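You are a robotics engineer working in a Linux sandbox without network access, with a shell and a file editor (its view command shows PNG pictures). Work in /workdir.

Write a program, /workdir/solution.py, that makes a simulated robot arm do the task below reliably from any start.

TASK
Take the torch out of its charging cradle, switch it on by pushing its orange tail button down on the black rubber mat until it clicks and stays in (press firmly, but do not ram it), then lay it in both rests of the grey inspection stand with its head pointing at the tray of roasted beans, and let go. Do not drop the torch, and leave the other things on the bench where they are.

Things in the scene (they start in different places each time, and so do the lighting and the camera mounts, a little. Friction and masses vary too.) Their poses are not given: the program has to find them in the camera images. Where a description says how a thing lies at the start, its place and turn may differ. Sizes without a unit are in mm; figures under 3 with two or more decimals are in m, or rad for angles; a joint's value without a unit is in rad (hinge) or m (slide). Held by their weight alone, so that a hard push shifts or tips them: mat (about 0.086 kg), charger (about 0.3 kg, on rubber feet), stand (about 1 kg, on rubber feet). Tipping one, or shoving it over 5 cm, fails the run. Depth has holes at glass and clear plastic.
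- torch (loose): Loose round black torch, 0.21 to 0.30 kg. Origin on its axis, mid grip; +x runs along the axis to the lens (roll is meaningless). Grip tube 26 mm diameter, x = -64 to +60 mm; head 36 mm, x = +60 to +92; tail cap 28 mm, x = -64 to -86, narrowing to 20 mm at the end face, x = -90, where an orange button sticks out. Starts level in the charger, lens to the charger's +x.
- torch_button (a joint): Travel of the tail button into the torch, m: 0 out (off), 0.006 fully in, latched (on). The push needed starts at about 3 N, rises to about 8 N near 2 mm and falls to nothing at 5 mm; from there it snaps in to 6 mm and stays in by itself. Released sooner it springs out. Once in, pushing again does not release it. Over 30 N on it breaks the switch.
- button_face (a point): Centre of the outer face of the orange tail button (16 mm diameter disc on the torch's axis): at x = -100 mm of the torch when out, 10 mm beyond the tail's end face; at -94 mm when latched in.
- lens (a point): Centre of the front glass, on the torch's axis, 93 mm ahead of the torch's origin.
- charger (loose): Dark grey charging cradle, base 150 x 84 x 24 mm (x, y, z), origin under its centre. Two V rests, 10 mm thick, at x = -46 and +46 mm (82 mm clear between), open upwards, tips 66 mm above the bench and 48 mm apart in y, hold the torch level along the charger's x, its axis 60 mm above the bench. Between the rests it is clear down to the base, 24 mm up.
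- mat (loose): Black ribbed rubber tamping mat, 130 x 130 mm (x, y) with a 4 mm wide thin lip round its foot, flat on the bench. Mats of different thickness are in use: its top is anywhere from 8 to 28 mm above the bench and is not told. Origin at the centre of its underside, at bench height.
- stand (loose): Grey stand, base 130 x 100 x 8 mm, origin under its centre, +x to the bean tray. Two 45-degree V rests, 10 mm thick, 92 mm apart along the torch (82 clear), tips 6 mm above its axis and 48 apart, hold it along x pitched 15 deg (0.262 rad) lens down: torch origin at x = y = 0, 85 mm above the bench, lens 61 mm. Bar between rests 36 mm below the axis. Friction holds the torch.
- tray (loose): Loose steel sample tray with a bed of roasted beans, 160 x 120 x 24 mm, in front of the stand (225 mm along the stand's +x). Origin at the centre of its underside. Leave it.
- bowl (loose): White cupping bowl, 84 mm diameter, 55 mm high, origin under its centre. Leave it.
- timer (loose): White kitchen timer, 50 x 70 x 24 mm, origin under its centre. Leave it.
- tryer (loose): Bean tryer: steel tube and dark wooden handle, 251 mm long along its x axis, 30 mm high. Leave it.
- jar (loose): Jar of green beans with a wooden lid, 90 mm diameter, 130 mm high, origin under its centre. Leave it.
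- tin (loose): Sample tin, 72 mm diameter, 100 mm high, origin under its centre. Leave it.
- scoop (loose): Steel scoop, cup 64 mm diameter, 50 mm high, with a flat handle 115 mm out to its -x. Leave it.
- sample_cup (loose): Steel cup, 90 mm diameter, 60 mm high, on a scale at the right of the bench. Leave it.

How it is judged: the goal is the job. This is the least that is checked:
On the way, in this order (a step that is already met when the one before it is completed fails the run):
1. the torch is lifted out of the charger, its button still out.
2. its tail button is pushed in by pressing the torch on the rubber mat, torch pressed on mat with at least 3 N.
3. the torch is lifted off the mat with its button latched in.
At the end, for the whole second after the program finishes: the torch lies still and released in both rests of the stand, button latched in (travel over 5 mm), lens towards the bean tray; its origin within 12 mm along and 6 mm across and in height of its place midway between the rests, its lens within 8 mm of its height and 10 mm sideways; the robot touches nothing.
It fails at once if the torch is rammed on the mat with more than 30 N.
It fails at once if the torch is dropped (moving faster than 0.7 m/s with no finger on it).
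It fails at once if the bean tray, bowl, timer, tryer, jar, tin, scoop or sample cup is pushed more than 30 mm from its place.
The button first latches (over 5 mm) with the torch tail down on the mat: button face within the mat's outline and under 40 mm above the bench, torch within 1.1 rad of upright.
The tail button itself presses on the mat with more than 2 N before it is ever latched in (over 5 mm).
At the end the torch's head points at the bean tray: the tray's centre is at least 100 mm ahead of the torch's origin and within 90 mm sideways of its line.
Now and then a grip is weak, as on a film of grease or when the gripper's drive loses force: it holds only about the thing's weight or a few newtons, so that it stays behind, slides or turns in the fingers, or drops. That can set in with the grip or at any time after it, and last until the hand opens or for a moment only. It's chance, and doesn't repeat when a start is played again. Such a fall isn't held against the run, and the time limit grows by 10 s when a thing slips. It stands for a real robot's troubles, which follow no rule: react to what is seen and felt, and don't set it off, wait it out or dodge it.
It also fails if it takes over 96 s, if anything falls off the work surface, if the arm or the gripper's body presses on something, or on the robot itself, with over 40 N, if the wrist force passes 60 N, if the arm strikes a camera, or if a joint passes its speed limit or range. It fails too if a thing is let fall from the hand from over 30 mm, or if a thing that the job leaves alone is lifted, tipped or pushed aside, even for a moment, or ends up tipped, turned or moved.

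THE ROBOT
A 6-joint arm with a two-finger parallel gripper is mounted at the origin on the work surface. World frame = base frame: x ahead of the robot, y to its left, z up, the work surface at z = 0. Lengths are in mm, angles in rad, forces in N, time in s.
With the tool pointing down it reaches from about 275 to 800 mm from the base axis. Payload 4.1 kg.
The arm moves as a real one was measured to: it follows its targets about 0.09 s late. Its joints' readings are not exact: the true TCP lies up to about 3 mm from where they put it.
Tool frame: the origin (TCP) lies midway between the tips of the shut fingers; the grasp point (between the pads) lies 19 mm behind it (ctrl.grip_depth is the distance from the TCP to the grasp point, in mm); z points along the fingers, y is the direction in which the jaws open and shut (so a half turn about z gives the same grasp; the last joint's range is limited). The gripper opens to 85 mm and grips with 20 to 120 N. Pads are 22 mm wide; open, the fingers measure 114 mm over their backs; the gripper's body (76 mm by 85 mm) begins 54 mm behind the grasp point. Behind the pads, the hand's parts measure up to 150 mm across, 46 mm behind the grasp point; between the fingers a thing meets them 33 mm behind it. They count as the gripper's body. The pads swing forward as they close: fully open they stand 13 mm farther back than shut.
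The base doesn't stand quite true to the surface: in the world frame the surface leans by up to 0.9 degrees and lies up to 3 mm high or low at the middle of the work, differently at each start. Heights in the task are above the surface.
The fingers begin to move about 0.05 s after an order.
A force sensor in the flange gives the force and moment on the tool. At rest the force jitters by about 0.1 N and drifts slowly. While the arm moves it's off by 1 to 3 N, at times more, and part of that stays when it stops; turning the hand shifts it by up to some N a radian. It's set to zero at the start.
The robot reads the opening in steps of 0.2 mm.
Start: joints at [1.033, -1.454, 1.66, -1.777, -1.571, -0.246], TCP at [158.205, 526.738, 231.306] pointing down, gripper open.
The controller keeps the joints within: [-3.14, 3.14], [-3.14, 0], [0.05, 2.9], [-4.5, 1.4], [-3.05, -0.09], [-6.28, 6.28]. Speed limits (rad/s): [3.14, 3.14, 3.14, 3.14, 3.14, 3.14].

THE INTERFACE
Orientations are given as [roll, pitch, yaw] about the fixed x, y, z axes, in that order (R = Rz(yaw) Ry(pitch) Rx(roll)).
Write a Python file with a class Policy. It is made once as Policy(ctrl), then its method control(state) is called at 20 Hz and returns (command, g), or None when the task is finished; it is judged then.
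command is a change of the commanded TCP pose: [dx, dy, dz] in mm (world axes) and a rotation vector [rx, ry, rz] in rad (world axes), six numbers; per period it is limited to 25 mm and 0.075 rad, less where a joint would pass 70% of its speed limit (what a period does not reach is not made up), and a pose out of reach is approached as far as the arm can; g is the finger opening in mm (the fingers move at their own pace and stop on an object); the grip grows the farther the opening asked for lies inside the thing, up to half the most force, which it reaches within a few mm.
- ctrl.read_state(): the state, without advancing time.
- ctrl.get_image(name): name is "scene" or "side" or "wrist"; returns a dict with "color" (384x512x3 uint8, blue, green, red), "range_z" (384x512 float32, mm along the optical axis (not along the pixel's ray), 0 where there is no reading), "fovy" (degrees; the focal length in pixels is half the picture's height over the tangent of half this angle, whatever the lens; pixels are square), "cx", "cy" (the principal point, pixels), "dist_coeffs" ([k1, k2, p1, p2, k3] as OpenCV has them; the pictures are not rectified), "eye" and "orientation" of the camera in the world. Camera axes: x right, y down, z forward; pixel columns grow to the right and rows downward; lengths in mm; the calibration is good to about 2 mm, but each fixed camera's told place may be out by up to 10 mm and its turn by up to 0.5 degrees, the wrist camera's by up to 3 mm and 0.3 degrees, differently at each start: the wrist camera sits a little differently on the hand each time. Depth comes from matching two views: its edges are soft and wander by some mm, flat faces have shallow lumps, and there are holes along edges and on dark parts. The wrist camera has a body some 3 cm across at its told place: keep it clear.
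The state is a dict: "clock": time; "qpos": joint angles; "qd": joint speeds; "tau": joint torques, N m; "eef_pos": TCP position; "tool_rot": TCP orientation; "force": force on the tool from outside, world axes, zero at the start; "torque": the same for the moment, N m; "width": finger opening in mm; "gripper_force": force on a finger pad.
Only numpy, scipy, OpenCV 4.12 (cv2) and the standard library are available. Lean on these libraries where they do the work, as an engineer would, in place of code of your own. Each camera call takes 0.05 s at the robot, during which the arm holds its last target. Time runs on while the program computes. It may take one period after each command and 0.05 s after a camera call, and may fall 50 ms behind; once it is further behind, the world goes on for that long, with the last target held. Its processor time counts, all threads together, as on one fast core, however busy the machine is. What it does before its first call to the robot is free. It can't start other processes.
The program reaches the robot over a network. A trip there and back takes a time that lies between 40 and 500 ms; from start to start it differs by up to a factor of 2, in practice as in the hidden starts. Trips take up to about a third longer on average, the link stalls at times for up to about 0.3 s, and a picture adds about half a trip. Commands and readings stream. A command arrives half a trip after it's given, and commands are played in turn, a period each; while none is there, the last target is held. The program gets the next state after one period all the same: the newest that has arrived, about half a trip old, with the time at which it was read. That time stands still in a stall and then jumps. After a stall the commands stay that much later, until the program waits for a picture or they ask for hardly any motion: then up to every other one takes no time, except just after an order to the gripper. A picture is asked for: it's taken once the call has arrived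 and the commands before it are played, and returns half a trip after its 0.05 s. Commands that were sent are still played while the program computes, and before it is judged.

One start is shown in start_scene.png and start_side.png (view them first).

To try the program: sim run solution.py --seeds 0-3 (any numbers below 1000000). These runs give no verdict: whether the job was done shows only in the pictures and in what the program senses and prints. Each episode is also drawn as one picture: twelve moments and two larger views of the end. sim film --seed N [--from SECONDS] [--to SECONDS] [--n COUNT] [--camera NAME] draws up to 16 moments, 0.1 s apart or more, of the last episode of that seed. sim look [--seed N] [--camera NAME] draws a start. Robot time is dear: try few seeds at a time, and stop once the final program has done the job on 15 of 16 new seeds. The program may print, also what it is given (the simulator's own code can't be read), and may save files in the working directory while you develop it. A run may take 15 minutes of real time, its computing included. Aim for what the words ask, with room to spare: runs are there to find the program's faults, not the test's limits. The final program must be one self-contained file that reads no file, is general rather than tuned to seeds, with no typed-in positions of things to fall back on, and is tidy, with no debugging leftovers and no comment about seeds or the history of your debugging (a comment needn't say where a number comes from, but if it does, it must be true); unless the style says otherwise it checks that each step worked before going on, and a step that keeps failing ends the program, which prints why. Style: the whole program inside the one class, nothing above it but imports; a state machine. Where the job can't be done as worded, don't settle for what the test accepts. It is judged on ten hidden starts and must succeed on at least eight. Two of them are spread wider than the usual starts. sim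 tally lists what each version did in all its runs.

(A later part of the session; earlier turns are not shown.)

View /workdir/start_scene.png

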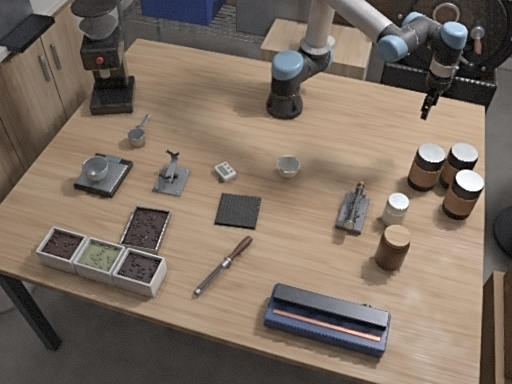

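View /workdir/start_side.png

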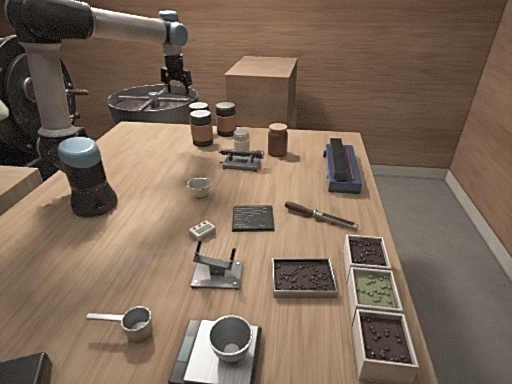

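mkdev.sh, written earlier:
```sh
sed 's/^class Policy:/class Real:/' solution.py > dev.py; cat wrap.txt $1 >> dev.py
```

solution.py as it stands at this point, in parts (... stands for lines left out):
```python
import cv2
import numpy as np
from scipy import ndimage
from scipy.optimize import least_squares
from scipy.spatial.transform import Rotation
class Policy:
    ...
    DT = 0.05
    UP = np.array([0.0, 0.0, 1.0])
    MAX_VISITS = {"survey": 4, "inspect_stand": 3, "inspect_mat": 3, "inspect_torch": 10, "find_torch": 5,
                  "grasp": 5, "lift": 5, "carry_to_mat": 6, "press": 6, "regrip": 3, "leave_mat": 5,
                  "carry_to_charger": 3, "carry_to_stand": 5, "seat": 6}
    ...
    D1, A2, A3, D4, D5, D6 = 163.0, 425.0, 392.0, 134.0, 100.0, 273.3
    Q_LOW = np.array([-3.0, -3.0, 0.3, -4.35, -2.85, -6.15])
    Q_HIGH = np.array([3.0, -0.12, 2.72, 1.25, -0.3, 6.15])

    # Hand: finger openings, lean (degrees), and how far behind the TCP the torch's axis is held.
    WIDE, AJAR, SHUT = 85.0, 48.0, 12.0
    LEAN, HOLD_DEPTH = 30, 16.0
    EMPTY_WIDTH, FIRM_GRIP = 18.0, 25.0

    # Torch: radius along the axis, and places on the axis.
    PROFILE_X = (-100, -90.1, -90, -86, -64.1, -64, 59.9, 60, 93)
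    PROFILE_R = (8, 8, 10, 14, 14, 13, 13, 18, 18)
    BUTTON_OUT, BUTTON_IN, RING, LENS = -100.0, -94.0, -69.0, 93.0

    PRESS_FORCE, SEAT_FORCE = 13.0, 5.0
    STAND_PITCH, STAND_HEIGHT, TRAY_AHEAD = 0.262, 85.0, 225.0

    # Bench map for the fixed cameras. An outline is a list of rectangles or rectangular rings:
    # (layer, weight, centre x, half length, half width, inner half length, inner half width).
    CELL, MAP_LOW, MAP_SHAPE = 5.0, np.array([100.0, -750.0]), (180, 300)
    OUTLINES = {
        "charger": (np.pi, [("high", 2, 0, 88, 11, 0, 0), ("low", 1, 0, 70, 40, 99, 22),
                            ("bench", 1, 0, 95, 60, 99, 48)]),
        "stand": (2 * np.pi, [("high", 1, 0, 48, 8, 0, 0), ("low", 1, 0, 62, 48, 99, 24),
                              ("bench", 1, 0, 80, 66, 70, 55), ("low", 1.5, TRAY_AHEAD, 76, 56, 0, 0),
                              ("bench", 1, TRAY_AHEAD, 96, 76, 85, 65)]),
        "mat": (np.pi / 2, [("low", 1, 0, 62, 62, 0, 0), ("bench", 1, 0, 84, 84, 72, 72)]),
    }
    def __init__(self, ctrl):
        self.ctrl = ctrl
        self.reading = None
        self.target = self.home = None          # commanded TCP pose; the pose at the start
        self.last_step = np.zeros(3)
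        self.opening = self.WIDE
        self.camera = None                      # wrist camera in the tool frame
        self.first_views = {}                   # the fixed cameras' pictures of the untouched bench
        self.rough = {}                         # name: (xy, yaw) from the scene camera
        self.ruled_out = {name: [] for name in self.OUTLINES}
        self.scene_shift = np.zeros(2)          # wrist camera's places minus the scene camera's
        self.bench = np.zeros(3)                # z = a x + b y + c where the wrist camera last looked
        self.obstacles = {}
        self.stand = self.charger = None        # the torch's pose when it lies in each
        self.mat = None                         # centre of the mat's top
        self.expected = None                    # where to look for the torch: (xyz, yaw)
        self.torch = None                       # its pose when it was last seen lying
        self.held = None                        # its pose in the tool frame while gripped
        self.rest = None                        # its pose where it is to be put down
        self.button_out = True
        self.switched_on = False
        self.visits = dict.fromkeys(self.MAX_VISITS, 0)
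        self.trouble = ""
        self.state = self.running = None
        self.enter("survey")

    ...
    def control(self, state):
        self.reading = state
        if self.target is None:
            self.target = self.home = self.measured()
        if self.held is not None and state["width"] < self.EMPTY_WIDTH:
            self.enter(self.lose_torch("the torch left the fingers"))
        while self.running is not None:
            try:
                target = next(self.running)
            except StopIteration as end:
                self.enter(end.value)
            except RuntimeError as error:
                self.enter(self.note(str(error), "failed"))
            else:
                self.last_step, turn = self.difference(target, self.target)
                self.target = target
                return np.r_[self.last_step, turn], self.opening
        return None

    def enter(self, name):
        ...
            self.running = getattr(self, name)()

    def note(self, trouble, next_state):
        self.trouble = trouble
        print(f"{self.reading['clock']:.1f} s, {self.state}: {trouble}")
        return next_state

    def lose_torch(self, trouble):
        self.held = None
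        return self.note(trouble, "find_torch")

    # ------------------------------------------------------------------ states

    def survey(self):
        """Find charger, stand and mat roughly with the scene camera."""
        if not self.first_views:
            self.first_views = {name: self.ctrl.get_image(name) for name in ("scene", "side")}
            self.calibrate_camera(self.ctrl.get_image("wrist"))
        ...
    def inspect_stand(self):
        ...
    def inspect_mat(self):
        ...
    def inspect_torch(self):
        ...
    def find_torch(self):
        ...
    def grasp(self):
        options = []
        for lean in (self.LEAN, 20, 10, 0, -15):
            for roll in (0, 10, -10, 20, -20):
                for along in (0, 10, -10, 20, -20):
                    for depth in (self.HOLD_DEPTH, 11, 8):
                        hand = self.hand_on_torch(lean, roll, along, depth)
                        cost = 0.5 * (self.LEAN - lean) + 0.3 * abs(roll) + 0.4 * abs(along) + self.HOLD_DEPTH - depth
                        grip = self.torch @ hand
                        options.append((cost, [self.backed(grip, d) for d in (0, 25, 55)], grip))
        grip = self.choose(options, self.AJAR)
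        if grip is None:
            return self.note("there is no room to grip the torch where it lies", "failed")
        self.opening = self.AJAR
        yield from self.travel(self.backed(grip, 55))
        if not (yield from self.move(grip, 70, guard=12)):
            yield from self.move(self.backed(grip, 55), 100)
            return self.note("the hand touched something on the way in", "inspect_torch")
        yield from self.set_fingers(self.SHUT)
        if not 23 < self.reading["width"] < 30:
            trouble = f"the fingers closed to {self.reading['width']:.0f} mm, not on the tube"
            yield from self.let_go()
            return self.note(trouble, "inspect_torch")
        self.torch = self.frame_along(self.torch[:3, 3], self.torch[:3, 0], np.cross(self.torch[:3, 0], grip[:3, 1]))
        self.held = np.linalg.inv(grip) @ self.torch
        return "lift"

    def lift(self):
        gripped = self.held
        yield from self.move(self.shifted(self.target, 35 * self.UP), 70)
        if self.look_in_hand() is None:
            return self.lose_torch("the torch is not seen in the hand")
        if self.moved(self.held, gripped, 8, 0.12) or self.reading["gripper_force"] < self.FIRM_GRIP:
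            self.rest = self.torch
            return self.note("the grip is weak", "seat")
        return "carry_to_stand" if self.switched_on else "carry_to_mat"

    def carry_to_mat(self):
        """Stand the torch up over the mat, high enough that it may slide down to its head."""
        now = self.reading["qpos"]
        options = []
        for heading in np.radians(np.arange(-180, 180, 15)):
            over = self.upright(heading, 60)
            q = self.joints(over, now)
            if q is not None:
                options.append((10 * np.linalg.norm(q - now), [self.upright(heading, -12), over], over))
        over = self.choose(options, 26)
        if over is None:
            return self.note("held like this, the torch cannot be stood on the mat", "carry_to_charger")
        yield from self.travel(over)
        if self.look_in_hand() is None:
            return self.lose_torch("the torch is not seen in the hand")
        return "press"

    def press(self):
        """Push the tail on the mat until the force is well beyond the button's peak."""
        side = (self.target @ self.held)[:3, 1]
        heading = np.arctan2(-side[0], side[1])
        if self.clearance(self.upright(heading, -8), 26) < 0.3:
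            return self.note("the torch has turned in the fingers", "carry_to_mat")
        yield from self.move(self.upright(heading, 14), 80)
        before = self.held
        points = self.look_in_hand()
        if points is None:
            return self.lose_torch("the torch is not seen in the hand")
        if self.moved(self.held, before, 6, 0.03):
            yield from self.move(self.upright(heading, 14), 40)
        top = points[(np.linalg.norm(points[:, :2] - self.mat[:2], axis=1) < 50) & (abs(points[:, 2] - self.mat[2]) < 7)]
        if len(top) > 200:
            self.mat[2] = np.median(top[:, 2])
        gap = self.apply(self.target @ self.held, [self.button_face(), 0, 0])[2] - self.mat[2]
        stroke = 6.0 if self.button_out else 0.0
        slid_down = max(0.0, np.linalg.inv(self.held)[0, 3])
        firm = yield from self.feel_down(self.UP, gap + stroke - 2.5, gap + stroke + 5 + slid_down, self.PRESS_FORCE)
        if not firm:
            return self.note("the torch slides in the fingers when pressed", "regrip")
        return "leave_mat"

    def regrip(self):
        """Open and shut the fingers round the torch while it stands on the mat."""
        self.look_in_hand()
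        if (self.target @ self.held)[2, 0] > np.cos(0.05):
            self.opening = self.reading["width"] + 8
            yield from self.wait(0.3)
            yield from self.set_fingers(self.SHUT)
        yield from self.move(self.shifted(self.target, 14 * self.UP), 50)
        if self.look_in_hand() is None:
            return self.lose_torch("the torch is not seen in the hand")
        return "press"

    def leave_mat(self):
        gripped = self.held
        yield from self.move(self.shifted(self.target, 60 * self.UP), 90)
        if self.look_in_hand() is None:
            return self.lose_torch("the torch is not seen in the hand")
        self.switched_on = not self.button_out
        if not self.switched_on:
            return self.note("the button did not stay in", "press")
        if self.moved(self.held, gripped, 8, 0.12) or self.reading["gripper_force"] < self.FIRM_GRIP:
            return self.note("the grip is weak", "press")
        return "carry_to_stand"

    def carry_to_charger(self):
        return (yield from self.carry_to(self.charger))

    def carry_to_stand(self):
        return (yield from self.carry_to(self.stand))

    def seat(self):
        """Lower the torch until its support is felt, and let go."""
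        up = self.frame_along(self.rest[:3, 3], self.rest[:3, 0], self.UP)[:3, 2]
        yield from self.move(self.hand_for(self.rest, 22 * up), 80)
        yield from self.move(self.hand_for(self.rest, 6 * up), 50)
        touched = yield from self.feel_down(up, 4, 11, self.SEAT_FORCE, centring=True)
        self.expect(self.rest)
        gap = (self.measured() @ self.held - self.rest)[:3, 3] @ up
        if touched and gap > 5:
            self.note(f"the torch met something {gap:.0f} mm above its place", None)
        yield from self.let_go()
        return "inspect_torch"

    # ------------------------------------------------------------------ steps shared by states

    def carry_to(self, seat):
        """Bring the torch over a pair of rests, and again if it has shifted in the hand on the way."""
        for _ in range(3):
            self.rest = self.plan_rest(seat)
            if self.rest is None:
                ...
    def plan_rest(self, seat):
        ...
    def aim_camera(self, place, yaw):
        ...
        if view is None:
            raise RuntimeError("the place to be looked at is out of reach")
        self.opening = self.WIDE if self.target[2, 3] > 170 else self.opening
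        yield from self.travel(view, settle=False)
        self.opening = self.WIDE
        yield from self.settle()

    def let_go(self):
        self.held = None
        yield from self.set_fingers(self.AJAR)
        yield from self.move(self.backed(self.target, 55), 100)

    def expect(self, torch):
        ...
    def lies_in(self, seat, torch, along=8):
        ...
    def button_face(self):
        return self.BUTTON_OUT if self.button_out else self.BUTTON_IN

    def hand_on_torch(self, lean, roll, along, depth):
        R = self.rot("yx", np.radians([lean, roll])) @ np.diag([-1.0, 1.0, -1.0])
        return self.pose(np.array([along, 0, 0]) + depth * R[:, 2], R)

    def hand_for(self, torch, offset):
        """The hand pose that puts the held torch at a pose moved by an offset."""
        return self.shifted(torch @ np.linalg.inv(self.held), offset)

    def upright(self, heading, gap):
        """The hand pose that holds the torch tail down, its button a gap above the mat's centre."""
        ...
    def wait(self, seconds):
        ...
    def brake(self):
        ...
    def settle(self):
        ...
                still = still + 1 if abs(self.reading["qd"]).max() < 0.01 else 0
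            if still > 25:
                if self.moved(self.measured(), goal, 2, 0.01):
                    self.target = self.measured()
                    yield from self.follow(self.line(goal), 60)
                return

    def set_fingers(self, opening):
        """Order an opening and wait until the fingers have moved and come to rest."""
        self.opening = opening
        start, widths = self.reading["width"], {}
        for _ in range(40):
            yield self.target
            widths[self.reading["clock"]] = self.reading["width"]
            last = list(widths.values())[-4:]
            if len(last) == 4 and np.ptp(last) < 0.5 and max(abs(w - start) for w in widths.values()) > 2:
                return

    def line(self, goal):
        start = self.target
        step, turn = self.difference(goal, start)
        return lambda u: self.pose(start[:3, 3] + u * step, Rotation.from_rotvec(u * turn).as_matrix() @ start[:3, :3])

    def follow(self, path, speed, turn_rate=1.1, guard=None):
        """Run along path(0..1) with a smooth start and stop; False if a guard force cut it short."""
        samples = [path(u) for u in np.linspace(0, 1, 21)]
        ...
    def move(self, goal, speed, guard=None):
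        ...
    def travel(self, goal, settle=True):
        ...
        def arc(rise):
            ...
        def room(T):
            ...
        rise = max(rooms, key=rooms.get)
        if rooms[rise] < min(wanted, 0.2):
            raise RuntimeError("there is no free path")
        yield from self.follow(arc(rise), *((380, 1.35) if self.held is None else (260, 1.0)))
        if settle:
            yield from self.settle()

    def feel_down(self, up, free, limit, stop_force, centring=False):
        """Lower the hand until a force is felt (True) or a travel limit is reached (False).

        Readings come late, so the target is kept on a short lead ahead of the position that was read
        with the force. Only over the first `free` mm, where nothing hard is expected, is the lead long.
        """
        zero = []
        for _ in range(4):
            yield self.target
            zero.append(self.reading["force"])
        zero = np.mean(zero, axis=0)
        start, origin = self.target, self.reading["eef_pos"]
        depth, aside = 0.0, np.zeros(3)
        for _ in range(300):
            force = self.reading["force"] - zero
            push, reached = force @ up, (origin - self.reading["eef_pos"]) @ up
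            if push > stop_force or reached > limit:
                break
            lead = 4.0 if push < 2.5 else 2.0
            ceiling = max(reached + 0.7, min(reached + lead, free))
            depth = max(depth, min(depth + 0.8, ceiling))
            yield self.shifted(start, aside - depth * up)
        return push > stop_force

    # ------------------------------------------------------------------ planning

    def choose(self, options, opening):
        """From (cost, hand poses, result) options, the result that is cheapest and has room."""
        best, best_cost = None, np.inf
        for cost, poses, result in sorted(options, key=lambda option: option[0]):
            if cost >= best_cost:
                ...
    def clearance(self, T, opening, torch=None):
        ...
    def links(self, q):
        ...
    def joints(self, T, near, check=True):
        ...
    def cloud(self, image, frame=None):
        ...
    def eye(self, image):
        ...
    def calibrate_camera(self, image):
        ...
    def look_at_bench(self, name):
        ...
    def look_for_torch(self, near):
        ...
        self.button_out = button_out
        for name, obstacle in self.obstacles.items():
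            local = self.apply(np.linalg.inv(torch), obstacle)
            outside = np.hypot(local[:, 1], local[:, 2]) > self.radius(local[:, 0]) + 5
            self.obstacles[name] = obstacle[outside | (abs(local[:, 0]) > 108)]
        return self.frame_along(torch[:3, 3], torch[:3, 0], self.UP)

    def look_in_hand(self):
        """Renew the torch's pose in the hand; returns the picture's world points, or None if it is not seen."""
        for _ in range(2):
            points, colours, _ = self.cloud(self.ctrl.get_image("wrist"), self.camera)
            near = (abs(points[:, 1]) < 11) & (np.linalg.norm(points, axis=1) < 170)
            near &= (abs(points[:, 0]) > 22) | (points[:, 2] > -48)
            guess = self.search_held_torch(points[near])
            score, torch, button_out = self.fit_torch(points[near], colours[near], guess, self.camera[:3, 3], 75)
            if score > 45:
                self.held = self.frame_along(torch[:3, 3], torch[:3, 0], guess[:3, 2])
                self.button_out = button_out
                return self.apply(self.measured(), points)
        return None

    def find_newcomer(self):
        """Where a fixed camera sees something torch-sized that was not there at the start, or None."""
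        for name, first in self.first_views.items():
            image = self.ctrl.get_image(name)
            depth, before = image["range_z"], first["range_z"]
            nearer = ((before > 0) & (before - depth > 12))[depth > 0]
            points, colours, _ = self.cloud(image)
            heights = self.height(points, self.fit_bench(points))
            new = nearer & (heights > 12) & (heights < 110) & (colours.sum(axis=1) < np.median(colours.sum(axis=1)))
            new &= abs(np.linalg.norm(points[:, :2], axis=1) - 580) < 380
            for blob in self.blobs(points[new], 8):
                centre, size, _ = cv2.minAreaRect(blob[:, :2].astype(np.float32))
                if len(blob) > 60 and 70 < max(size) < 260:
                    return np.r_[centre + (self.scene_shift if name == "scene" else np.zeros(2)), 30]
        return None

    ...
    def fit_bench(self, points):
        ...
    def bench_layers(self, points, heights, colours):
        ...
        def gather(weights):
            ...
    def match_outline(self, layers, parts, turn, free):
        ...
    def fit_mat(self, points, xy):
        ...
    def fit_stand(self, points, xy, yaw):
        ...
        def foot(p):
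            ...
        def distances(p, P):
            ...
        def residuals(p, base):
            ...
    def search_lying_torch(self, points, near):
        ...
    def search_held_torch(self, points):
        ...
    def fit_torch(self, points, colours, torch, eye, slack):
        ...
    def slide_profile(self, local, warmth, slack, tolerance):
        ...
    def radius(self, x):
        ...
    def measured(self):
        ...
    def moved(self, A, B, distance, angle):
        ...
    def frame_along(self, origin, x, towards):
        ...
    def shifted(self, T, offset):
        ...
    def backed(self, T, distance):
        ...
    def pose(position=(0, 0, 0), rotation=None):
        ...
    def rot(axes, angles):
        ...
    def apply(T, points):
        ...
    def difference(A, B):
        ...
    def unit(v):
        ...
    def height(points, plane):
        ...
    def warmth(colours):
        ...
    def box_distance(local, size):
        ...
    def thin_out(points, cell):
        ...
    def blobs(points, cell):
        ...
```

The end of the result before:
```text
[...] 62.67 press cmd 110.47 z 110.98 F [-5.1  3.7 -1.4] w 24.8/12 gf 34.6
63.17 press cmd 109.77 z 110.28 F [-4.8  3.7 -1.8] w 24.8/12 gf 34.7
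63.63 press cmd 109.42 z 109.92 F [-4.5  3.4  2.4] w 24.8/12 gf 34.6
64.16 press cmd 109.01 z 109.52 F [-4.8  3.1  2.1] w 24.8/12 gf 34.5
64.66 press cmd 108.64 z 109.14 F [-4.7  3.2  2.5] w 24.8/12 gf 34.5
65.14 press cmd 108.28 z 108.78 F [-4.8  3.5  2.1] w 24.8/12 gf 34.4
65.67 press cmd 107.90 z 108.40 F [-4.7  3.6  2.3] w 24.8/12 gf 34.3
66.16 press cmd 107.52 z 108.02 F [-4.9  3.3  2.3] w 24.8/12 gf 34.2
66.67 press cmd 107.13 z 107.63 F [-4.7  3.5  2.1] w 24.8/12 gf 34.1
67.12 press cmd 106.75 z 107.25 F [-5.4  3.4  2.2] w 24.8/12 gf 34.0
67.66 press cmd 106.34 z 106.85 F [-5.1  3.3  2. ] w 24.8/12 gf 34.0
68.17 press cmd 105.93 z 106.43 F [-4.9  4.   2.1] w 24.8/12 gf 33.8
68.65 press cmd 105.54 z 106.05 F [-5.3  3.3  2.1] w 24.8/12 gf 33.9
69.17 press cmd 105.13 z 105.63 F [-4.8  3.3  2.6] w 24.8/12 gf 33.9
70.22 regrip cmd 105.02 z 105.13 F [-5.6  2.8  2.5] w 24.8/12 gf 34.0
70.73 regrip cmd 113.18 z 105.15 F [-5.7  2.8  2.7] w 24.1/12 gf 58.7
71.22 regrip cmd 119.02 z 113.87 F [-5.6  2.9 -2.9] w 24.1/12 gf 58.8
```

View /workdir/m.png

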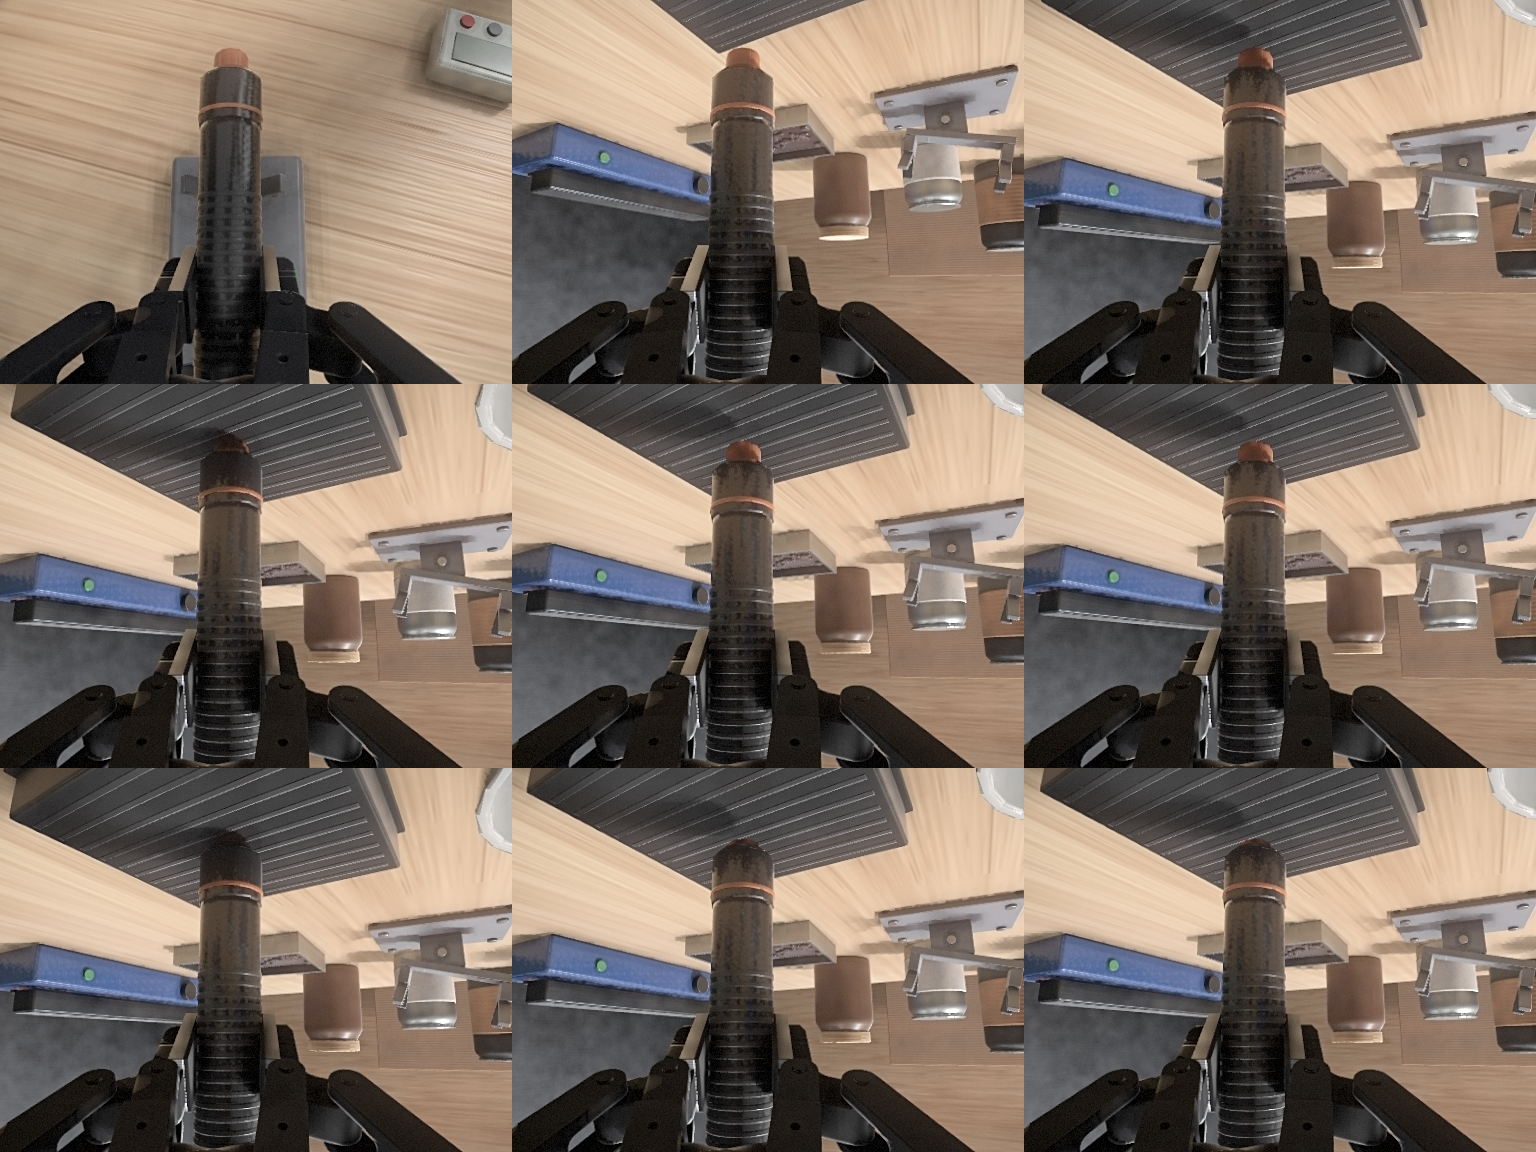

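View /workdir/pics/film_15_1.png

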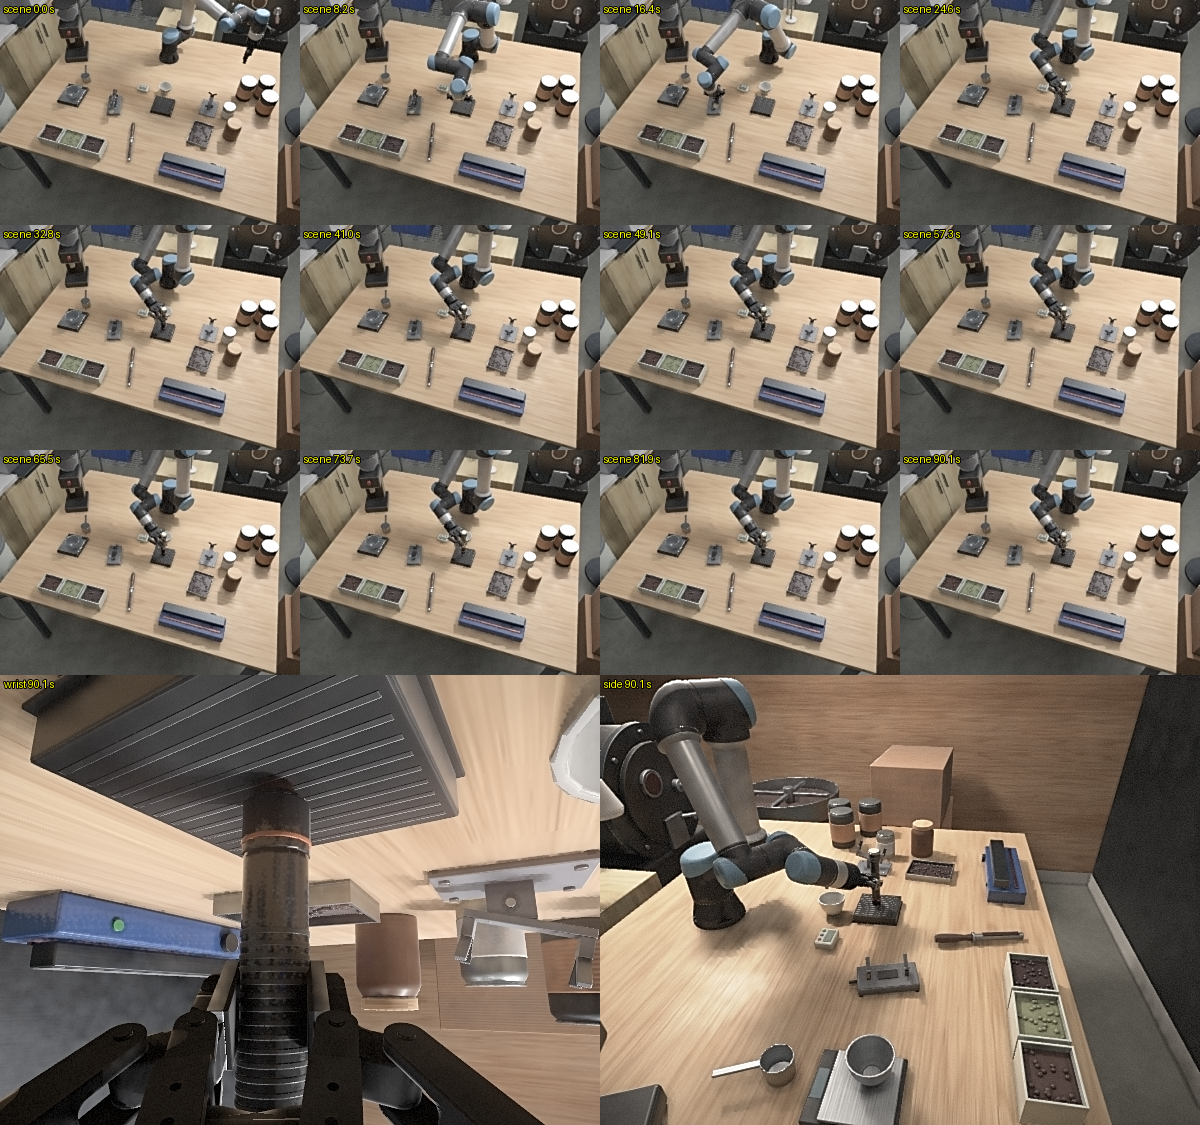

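```bash
cd /workdir; python3 - <<'E'
import re
s=open('solution.py').read()
def sub(a,b,new):
    global s
    i=s.index(a);j=s.index(b,i);s=s[:i]+new+s[j:]
def rep(a,b):
    global s
    assert a in s,a
    s=s.replace(a,b)
rep("EMPTY_WIDTH, FIRM_GRIP = 18.0, 25.0","EMPTY_WIDTH, FIRM_GRIP = 18.0, 45.0")
rep("    PRESS_FORCE, SEAT_FORCE = 13.0, 5.0\n","""    # Forces to stop at (N), and the stiffness (N/mm) of the arm alone and of arm, grip and mat together.
    PRESS_FORCE, SEAT_FORCE = 13.0, 5.0
    ARM_STIFFNESS, CONTACT_STIFFNESS = 17.0, 9.0

""")
rep("""        if self.held is not None and state["width"] < self.EMPTY_WIDTH:
            self.enter(self.lose_torch("the torch left the fingers"))
""","""        empty = state["width"] < self.EMPTY_WIDTH or (not self.seen_in_hand and state["gripper_force"] < 1)
        if self.held is not None and empty:
            self.held = None
            self.enter(self.note("the torch left the fingers", "find_torch"))
""")
rep("        self.button_out = True\n","        self.seen_in_hand = True\n        self.button_out = True\n")
sub("    def lose_torch","    # ------------------------------------------------------------------ states","")
sub("        yield from self.set_fingers(self.SHUT)\n        if not 23","    def carry_to_mat",'''        if not (yield from self.take_hold(self.torch)):
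            yield from self.let_go()
            return self.note("the fingers did not close on the tube", "inspect_torch")
        return "lift"

    def lift(self):
        gripped = self.held
        yield from self.move(self.shifted(self.target, 35 * self.UP), 70)
        self.look_in_hand()
        if self.slipping(gripped):
            self.rest = self.torch
            return self.note("the grip is weak", "seat")
        return "carry_to_stand" if self.switched_on else "carry_to_mat"

''')
sub("        yield from self.travel(over)\n","    def carry_to_charger",'''        yield from self.travel(over)
        self.look_in_hand()
        return "press"

    def press(self):
        """Push the tail on the mat until the force is well beyond the button's peak."""
        if self.clearance(self.upright(self.heading(), -8), 26) < 0.3:
            return self.note("the torch has turned in the fingers", "carry_to_mat")
        yield from self.move(self.upright(self.heading(), 14), 80)
        gripped = self.held
        points = self.look_in_hand()
        if self.moved(self.held, gripped, 6, 0.03):
            yield from self.move(self.upright(self.heading(), 14), 40)
        on_top = (np.linalg.norm(points[:, :2] - self.mat[:2], axis=1) < 50) & (abs(points[:, 2] - self.mat[2]) < 7)
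        if on_top.sum() > 200:
            self.mat[2] = np.median(points[on_top, 2])
        bottom = self.apply(self.target @ self.held, [self.BUTTON_IN, 0, 0])[2] - self.mat[2]
        push = yield from self.feel_down(self.UP, bottom - 2, bottom + 5, self.PRESS_FORCE)
        if push < self.PRESS_FORCE:
            return self.note("the torch slides in the fingers when pressed", "regrip")
        self.switched_on, self.button_out = True, False
        if self.reading["gripper_force"] < self.FIRM_GRIP or self.moved(np.linalg.inv(self.held), self.best_hold(), 14, 0.25):
            return self.note("the torch is held badly", "regrip")
        return "leave_mat"

    def regrip(self):
        """Take a fresh hold of the torch while it stands on the mat, if it is upright enough to stand."""
        yield from self.move(self.shifted(self.target, self.UP), 20)
        for _ in range(3):
            self.look_in_hand()
            torch = self.target @ self.held
            tail = self.apply(torch, [self.BUTTON_IN, 0, 0])
            if not self.seen_in_hand or tail[2] - self.mat[2] > 9 or np.linalg.norm(tail[:2] - self.mat[:2]) > 45:
                break
            if torch[2, 0] < np.cos(0.03):
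                erect = self.pose(tail, self.rot("yz", [-np.pi / 2, self.heading()]))
                yield from self.move(self.hand_for(erect, -self.BUTTON_IN * self.UP), 40)
                continue
            hold = torch @ self.best_hold()
            self.held, self.opening = None, self.AJAR
            yield from self.wait(0.25)
            if self.clearance(hold, self.AJAR) > 0.3:
                yield from self.move(hold, 90)
            if not (yield from self.take_hold(torch)):
                return self.note("the fingers did not close on the tube", "find_torch")
            break
        return "leave_mat"

    def leave_mat(self):
        gripped = self.held
        yield from self.move(self.shifted(self.target, 60 * self.UP), 90)
        self.look_in_hand()
        self.switched_on = self.switched_on and not self.button_out
        if not self.switched_on:
            return self.note("the button has not been pressed home", "press")
        if self.slipping(gripped):
            return self.note("the grip is weak", "press")
        return "carry_to_stand"

''')
sub("        yield from self.move(self.hand_for(self.rest, 22","    # ------------------------------------------------------------------ steps",'''        for retry in (False, True):
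            if retry:
                yield from self.move(self.shifted(self.target, 20 * up), 60)
                self.look_in_hand()
            yield from self.move(self.hand_for(self.rest, 7 * up), 60)
            yield from self.feel_down(up, 5, 12, self.SEAT_FORCE)
            gap = (self.measured() @ self.held - self.rest)[:3, 3] @ up
            if gap < 4.5:
                break
            self.note(f"the torch met something {gap:.0f} mm above its place", None)
        self.expect(self.rest)
        yield from self.let_go()
        return "inspect_torch"

''')
rep('''            if self.look_in_hand() is None:
                return self.lose_torch("the torch is not seen in the hand")
''','''            self.look_in_hand()
''')
rep('''    def let_go(self):''','''    def take_hold(self, torch):
        """Shut the fingers on the torch at a known pose; False if they do not stop at its tube."""
        yield from self.set_fingers(self.SHUT)
        if not 22 < self.reading["width"] < 29:
            return False
        torch = self.frame_along(torch[:3, 3], torch[:3, 0], np.cross(torch[:3, 0], self.target[:3, 1]))
        self.held, self.seen_in_hand = np.linalg.inv(self.target) @ torch, True
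        return True

    def slipping(self, gripped):
        return self.moved(self.held, gripped, 8, 0.12) or self.reading["gripper_force"] < self.FIRM_GRIP

    def let_go(self):''')
rep('''        self.torch = self.frame_along(self.torch[:3, 3], self.torch[:3, 0], np.cross(self.torch[:3, 0], grip[:3, 1]))
''' if 0 else "    def hand_for(self, torch, offset):",'''    def best_hold(self):
        return self.hand_on_torch(self.LEAN, 0, 0, self.HOLD_DEPTH)

    def heading(self):
        """Which way the hand faces while it holds the torch upright."""
        return np.arctan2(-self.target[0, 1], self.target[1, 1])

    def hand_for(self, torch, offset):''')
sub("    def set_fingers","    def line",'''    def set_fingers(self, opening):
        """Order an opening and wait until the fingers have come to rest at it, or on something."""
        self.opening = opening
        yield from self.wait(0.5)
        widths = {}
        for _ in range(40):
            width = widths[self.reading["clock"]] = self.reading["width"]
            last = list(widths.values())[-3:]
            arrived = abs(width - opening) < 2 or (opening < width and self.reading["gripper_force"] > 5)
            if arrived and len(last) == 3 and np.ptp(last) < 0.5:
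                return
            yield self.target

''')
sub("    def feel_down","    # ------------------------------------------------------------------ planning",'''    def feel_down(self, up, free, limit, stop_force):
        """Lower the hand until a force is felt or a travel limit is reached; returns the force.

        Readings come late, so the target leads the position that was read with the force by no more than
        could add a few newtons to `stop_force`. Over the first `free` mm nothing hard is expected,
        and the lead may be longer.
        """
        zero = []
        for _ in range(4):
            yield self.target
            zero.append(self.reading["force"])
        zero, start, depth = np.mean(zero, axis=0), self.target, 0.0
        for _ in range(240):
            push = (self.reading["force"] - zero) @ up
            reached = (start[:3, 3] - self.reading["eef_pos"]) @ up + max(push, 0) / self.ARM_STIFFNESS
            if push >= stop_force or reached > limit:
                break
            lead = np.clip((stop_force + 4 - push) / self.CONTACT_STIFFNESS, 0.4, 1.3)
            ceiling = max(reached + lead, min(reached + (4 if push < 2.5 else 2), free))
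            depth = max(depth, min(depth + 0.7, ceiling))
            yield self.shifted(start, -depth * up)
        return push

''')
sub("    def look_in_hand","    def find_newcomer",'''    def look_in_hand(self):
        """Renew the torch's pose in the hand, if it can be made out; returns the picture's world points."""
        for _ in range(2):
            points, colours, _ = self.cloud(self.ctrl.get_image("wrist"), self.camera)
            near = (abs(points[:, 1]) < 11) & (np.linalg.norm(points, axis=1) < 170)
            near &= (abs(points[:, 0]) > 22) | (points[:, 2] > -48)
            guess = self.search_held_torch(points[near])
            score, torch, button_out = self.fit_torch(points[near], colours[near], guess, self.camera[:3, 3], 75)
            self.seen_in_hand = score > 45
            if self.seen_in_hand:
                self.held = self.frame_along(torch[:3, 3], torch[:3, 0], guess[:3, 2])
                self.button_out = button_out
                break
        return self.apply(self.measured(), points)

''')
open('solution.py','w').write(s)
w=open('wrap.txt').read().replace("if r is not None:\n            H","if s.seen_in_hand:\n            H").replace("'feel',r,","'feel %.1f'%r,")
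open('wrap.txt','w').write(w)
E
sh mkdev.sh; time sim run dev.py --seeds 2-4
```

```text
seed 2: ran (96.78 s, 1.2 s of it while the program computed)
  peaks (forces smoothed over 0.04 s; joint_speed as a share of its limit): {'wrist_N': 9.06, 'joint_speed': 0.36}
  printed:
      15.6 lift held [ -7.1  -0.  -13.7] lean 30.4 skew 0.0 score 137 out True w 24.3 F 59
      21.3 carry_to_mat held [ -7.1  -0.  -13.9] lean 30.3 skew 0.0 score 135 out True w 24.3 F 59
      23.1 press held [ -7.1  -0.  -13.9] lean 30.3 skew 0.1 score 132 out True w 24.3 F 59
      35.8 press feel 10.6 free 14.9 went 19.5 dF [-0.1 -0.9 10.6] t 12.2
    35.8 s, press: the torch slides in the fingers when pressed
      37.8 regrip held [ -7.1  -0.  -13.9] lean 30.4 skew -0.0 score 124 out False w 24.5 F 59
      41.2 leave_mat held [ -8.4  -0.  -12.4] lean 29.4 skew -0.1 score 125 out False w 24.3 F 59
    41.2 s, leave_mat: the button has not been pressed home
      43.0 press held [ -8.4  -0.  -12.4] lean 29.4 skew -0.1 score 122 out False w 24.3 F 59
      55.7 press feel 11.6 free 11.9 went 16.7 dF [ 0.2  0.5 11.4] t 12.2
    55.7 s, press: the torch slides in the fingers when pressed
      57.6 regrip held [ -8.9  -0.  -12.3] lean 29.5 skew -0.2 score 123 out False w 24.3 F 59
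      61.2 leave_mat held [ -8.3  -0.  -12.1] lean 29.4 skew -0.1 score 126 out False w 24.3 F 59
    61.2 s, leave_mat: the button has not been pressed home
      62.9 press held [ -8.3  -0.  -12.2] lean 29.4 skew -0.1 score 122 out False w 24.3 F 59
      75.6 press feel 12.2 free 12.4 went 16.4 dF [-0.8 -0.6 12.2] t 12.2
    75.6 s, press: the torch slides in the fingers when pressed
      77.2 regrip held [ -8.4  -0.  -12.1] lean 29.5 skew -0.2 score 124 out False w 24.3 F 59
      80.8 leave_mat held [ -8.3  -0.  -12. ] lean 29.3 skew -0.1 score 126 out False w 24.3 F 59
    80.8 s, leave_mat: the button has not been pressed home
      82.5 press held [ -8.3  -0.  -12. ] lean 29.4 skew -0.2 score 122 out False w 24.3 F 59
      95.1 press feel 11.5 free 11.6 went 16.0 dF [ 0.2  0.  11.8] t 12.2
    95.1 s, press: the torch slides in the fingers when pressed
    Giving up after 3 tries of 'regrip': the torch slides in the fingers when pressed.
    41392 survey@0.0 inspect_stand@1.7 inspect_mat@6.1 inspect_torch@8.6 grasp@10.6 lift@14.4 carry_to_mat@15.6 press@21.3 regrip@35.8 leave_mat@39.8 press@41.2 regrip@55.7 leave_mat@59.7 press@61.2 regrip@75.6 leave_mat@79.3 press@80.8 regrip@95.1
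seed 3: ran (46.58 s, 1.51 s of it while the program computed)
  peaks (forces smoothed over 0.04 s; joint_speed as a share of its limit): {'wrist_N': 12.12, 'joint_speed': 0.47}
  printed:
      16.9 lift held [ -7.6  -0.1 -13.4] lean 30.3 skew -0.1 score 137 out True w 24.3 F 59
      21.4 carry_to_mat held [ -7.1  -0.  -13.6] lean 30.3 skew -0.1 score 135 out True w 24.3 F 59
      23.4 press held [ -7.1  -0.1 -13.6] lean 30.3 skew -0.0 score 132 out True w 24.3 F 59
      29.5 press feel 14.0 free 18.2 went 22.6 dF [-1.2  0.3 13.9] t 5.4
      31.1 leave_mat held [ -7.6  -0.1 -13.6] lean 30.3 skew -0.0 score 126 out False w 24.3 F 59
      36.2 carry_to_stand held [ -7.6  -0.  -13.4] lean 30.3 skew -0.0 score 128 out False w 24.3 F 59
      40.9 seat feel 6.9 free 5.0 went 7.5 dF [-0.1  0.6  6.9] t 2.5
      44.1 in stand [ 0.6  0.3 -0.1] [ 0.3 -0.1] out False [177, 98]
    Done: the torch is switched on and lies in the stand.
    90810 survey@0.0 inspect_stand@2.3 inspect_mat@5.6 inspect_torch@8.4 grasp@11.0 lift@15.5 carry_to_mat@16.9 press@21.4 leave_mat@29.5 carry_to_stand@31.1 seat@36.2 inspect_torch@43.1 done@44.1
seed 4: ran (62.2 s, 1.38 s of it while the program computed)
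  peaks (forces smoothed over 0.04 s; joint_speed as a share of its limit): {'wrist_N': 9.8, 'joint_speed': 0.3}
  printed:
      16.7 lift held [ -7.6   0.  -12.8] lean 30.4 skew -0.1 score 132 out True w 24.3 F 59
      21.2 carry_to_mat held [ -7.6  -0.1 -12.9] lean 30.4 skew -0.0 score 132 out True w 24.3 F 59
      23.0 press held [ -7.6  -0.  -12.9] lean 30.4 skew -0.0 score 129 out True w 24.3 F 59
      35.7 press feel 11.4 free 18.5 went 22.7 dF [-0.   0.4 11.2] t 12.2
    35.7 s, press: the torch slides in the fingers when pressed
      37.8 regrip held [ -7.1  -0.1 -12.9] lean 30.5 skew 0.0 score 121 out False w 24.3 F 59
      41.4 leave_mat held [ -8.7  -0.1 -14.1] lean 30.6 skew -0.2 score 121 out False w 24.5 F 59
    41.4 s, leave_mat: the button has not been pressed home
      43.3 press held [ -8.6  -0.1 -14.1] lean 30.6 skew -0.2 score 120 out False w 24.5 F 59
      46.8 press feel 13.1 free 12.2 went 16.7 dF [-0.5  0.4 13.3] t 3.0
      48.3 leave_mat held [ -9.2  -0.1 -14.1] lean 30.7 skew -0.2 score 121 out False w 24.5 F 59
      53.0 carry_to_stand held [ -9.2  -0.1 -14. ] lean 30.6 skew -0.2 score 123 out False w 24.5 F 59
      57.2 seat feel 5.6 free 5.0 went 7.8 dF [ 1.9 -1.4  5.1] t 2.4
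      60.2 in stand [ 0.8 -0.1 -0.5] [ 0.1 -0.2] out False [174, 104]
    Done: the torch is switched on and lies in the stand.
    39993 survey@0.0 inspect_stand@1.8 inspect_mat@7.5 inspect_torch@9.5 grasp@11.7 lift@15.5 carry_to_mat@16.7 press@21.2 regrip@35.7 leave_mat@39.9 press@41.4 leave_mat@46.8 carry_to_stand@48.3 seat@53.0 inspect_torch@59.2 done@60.2
seed 2 drawn, picture: /workdir/pics/film_18_2.png
seed 3 drawn, picture: /workdir/pics/film_18_3.png
seed 4 drawn, picture: /workdir/pics/film_18_4.png
3 run

real	4m6.153s
user	0m0.053s
sys	0m0.008s
```

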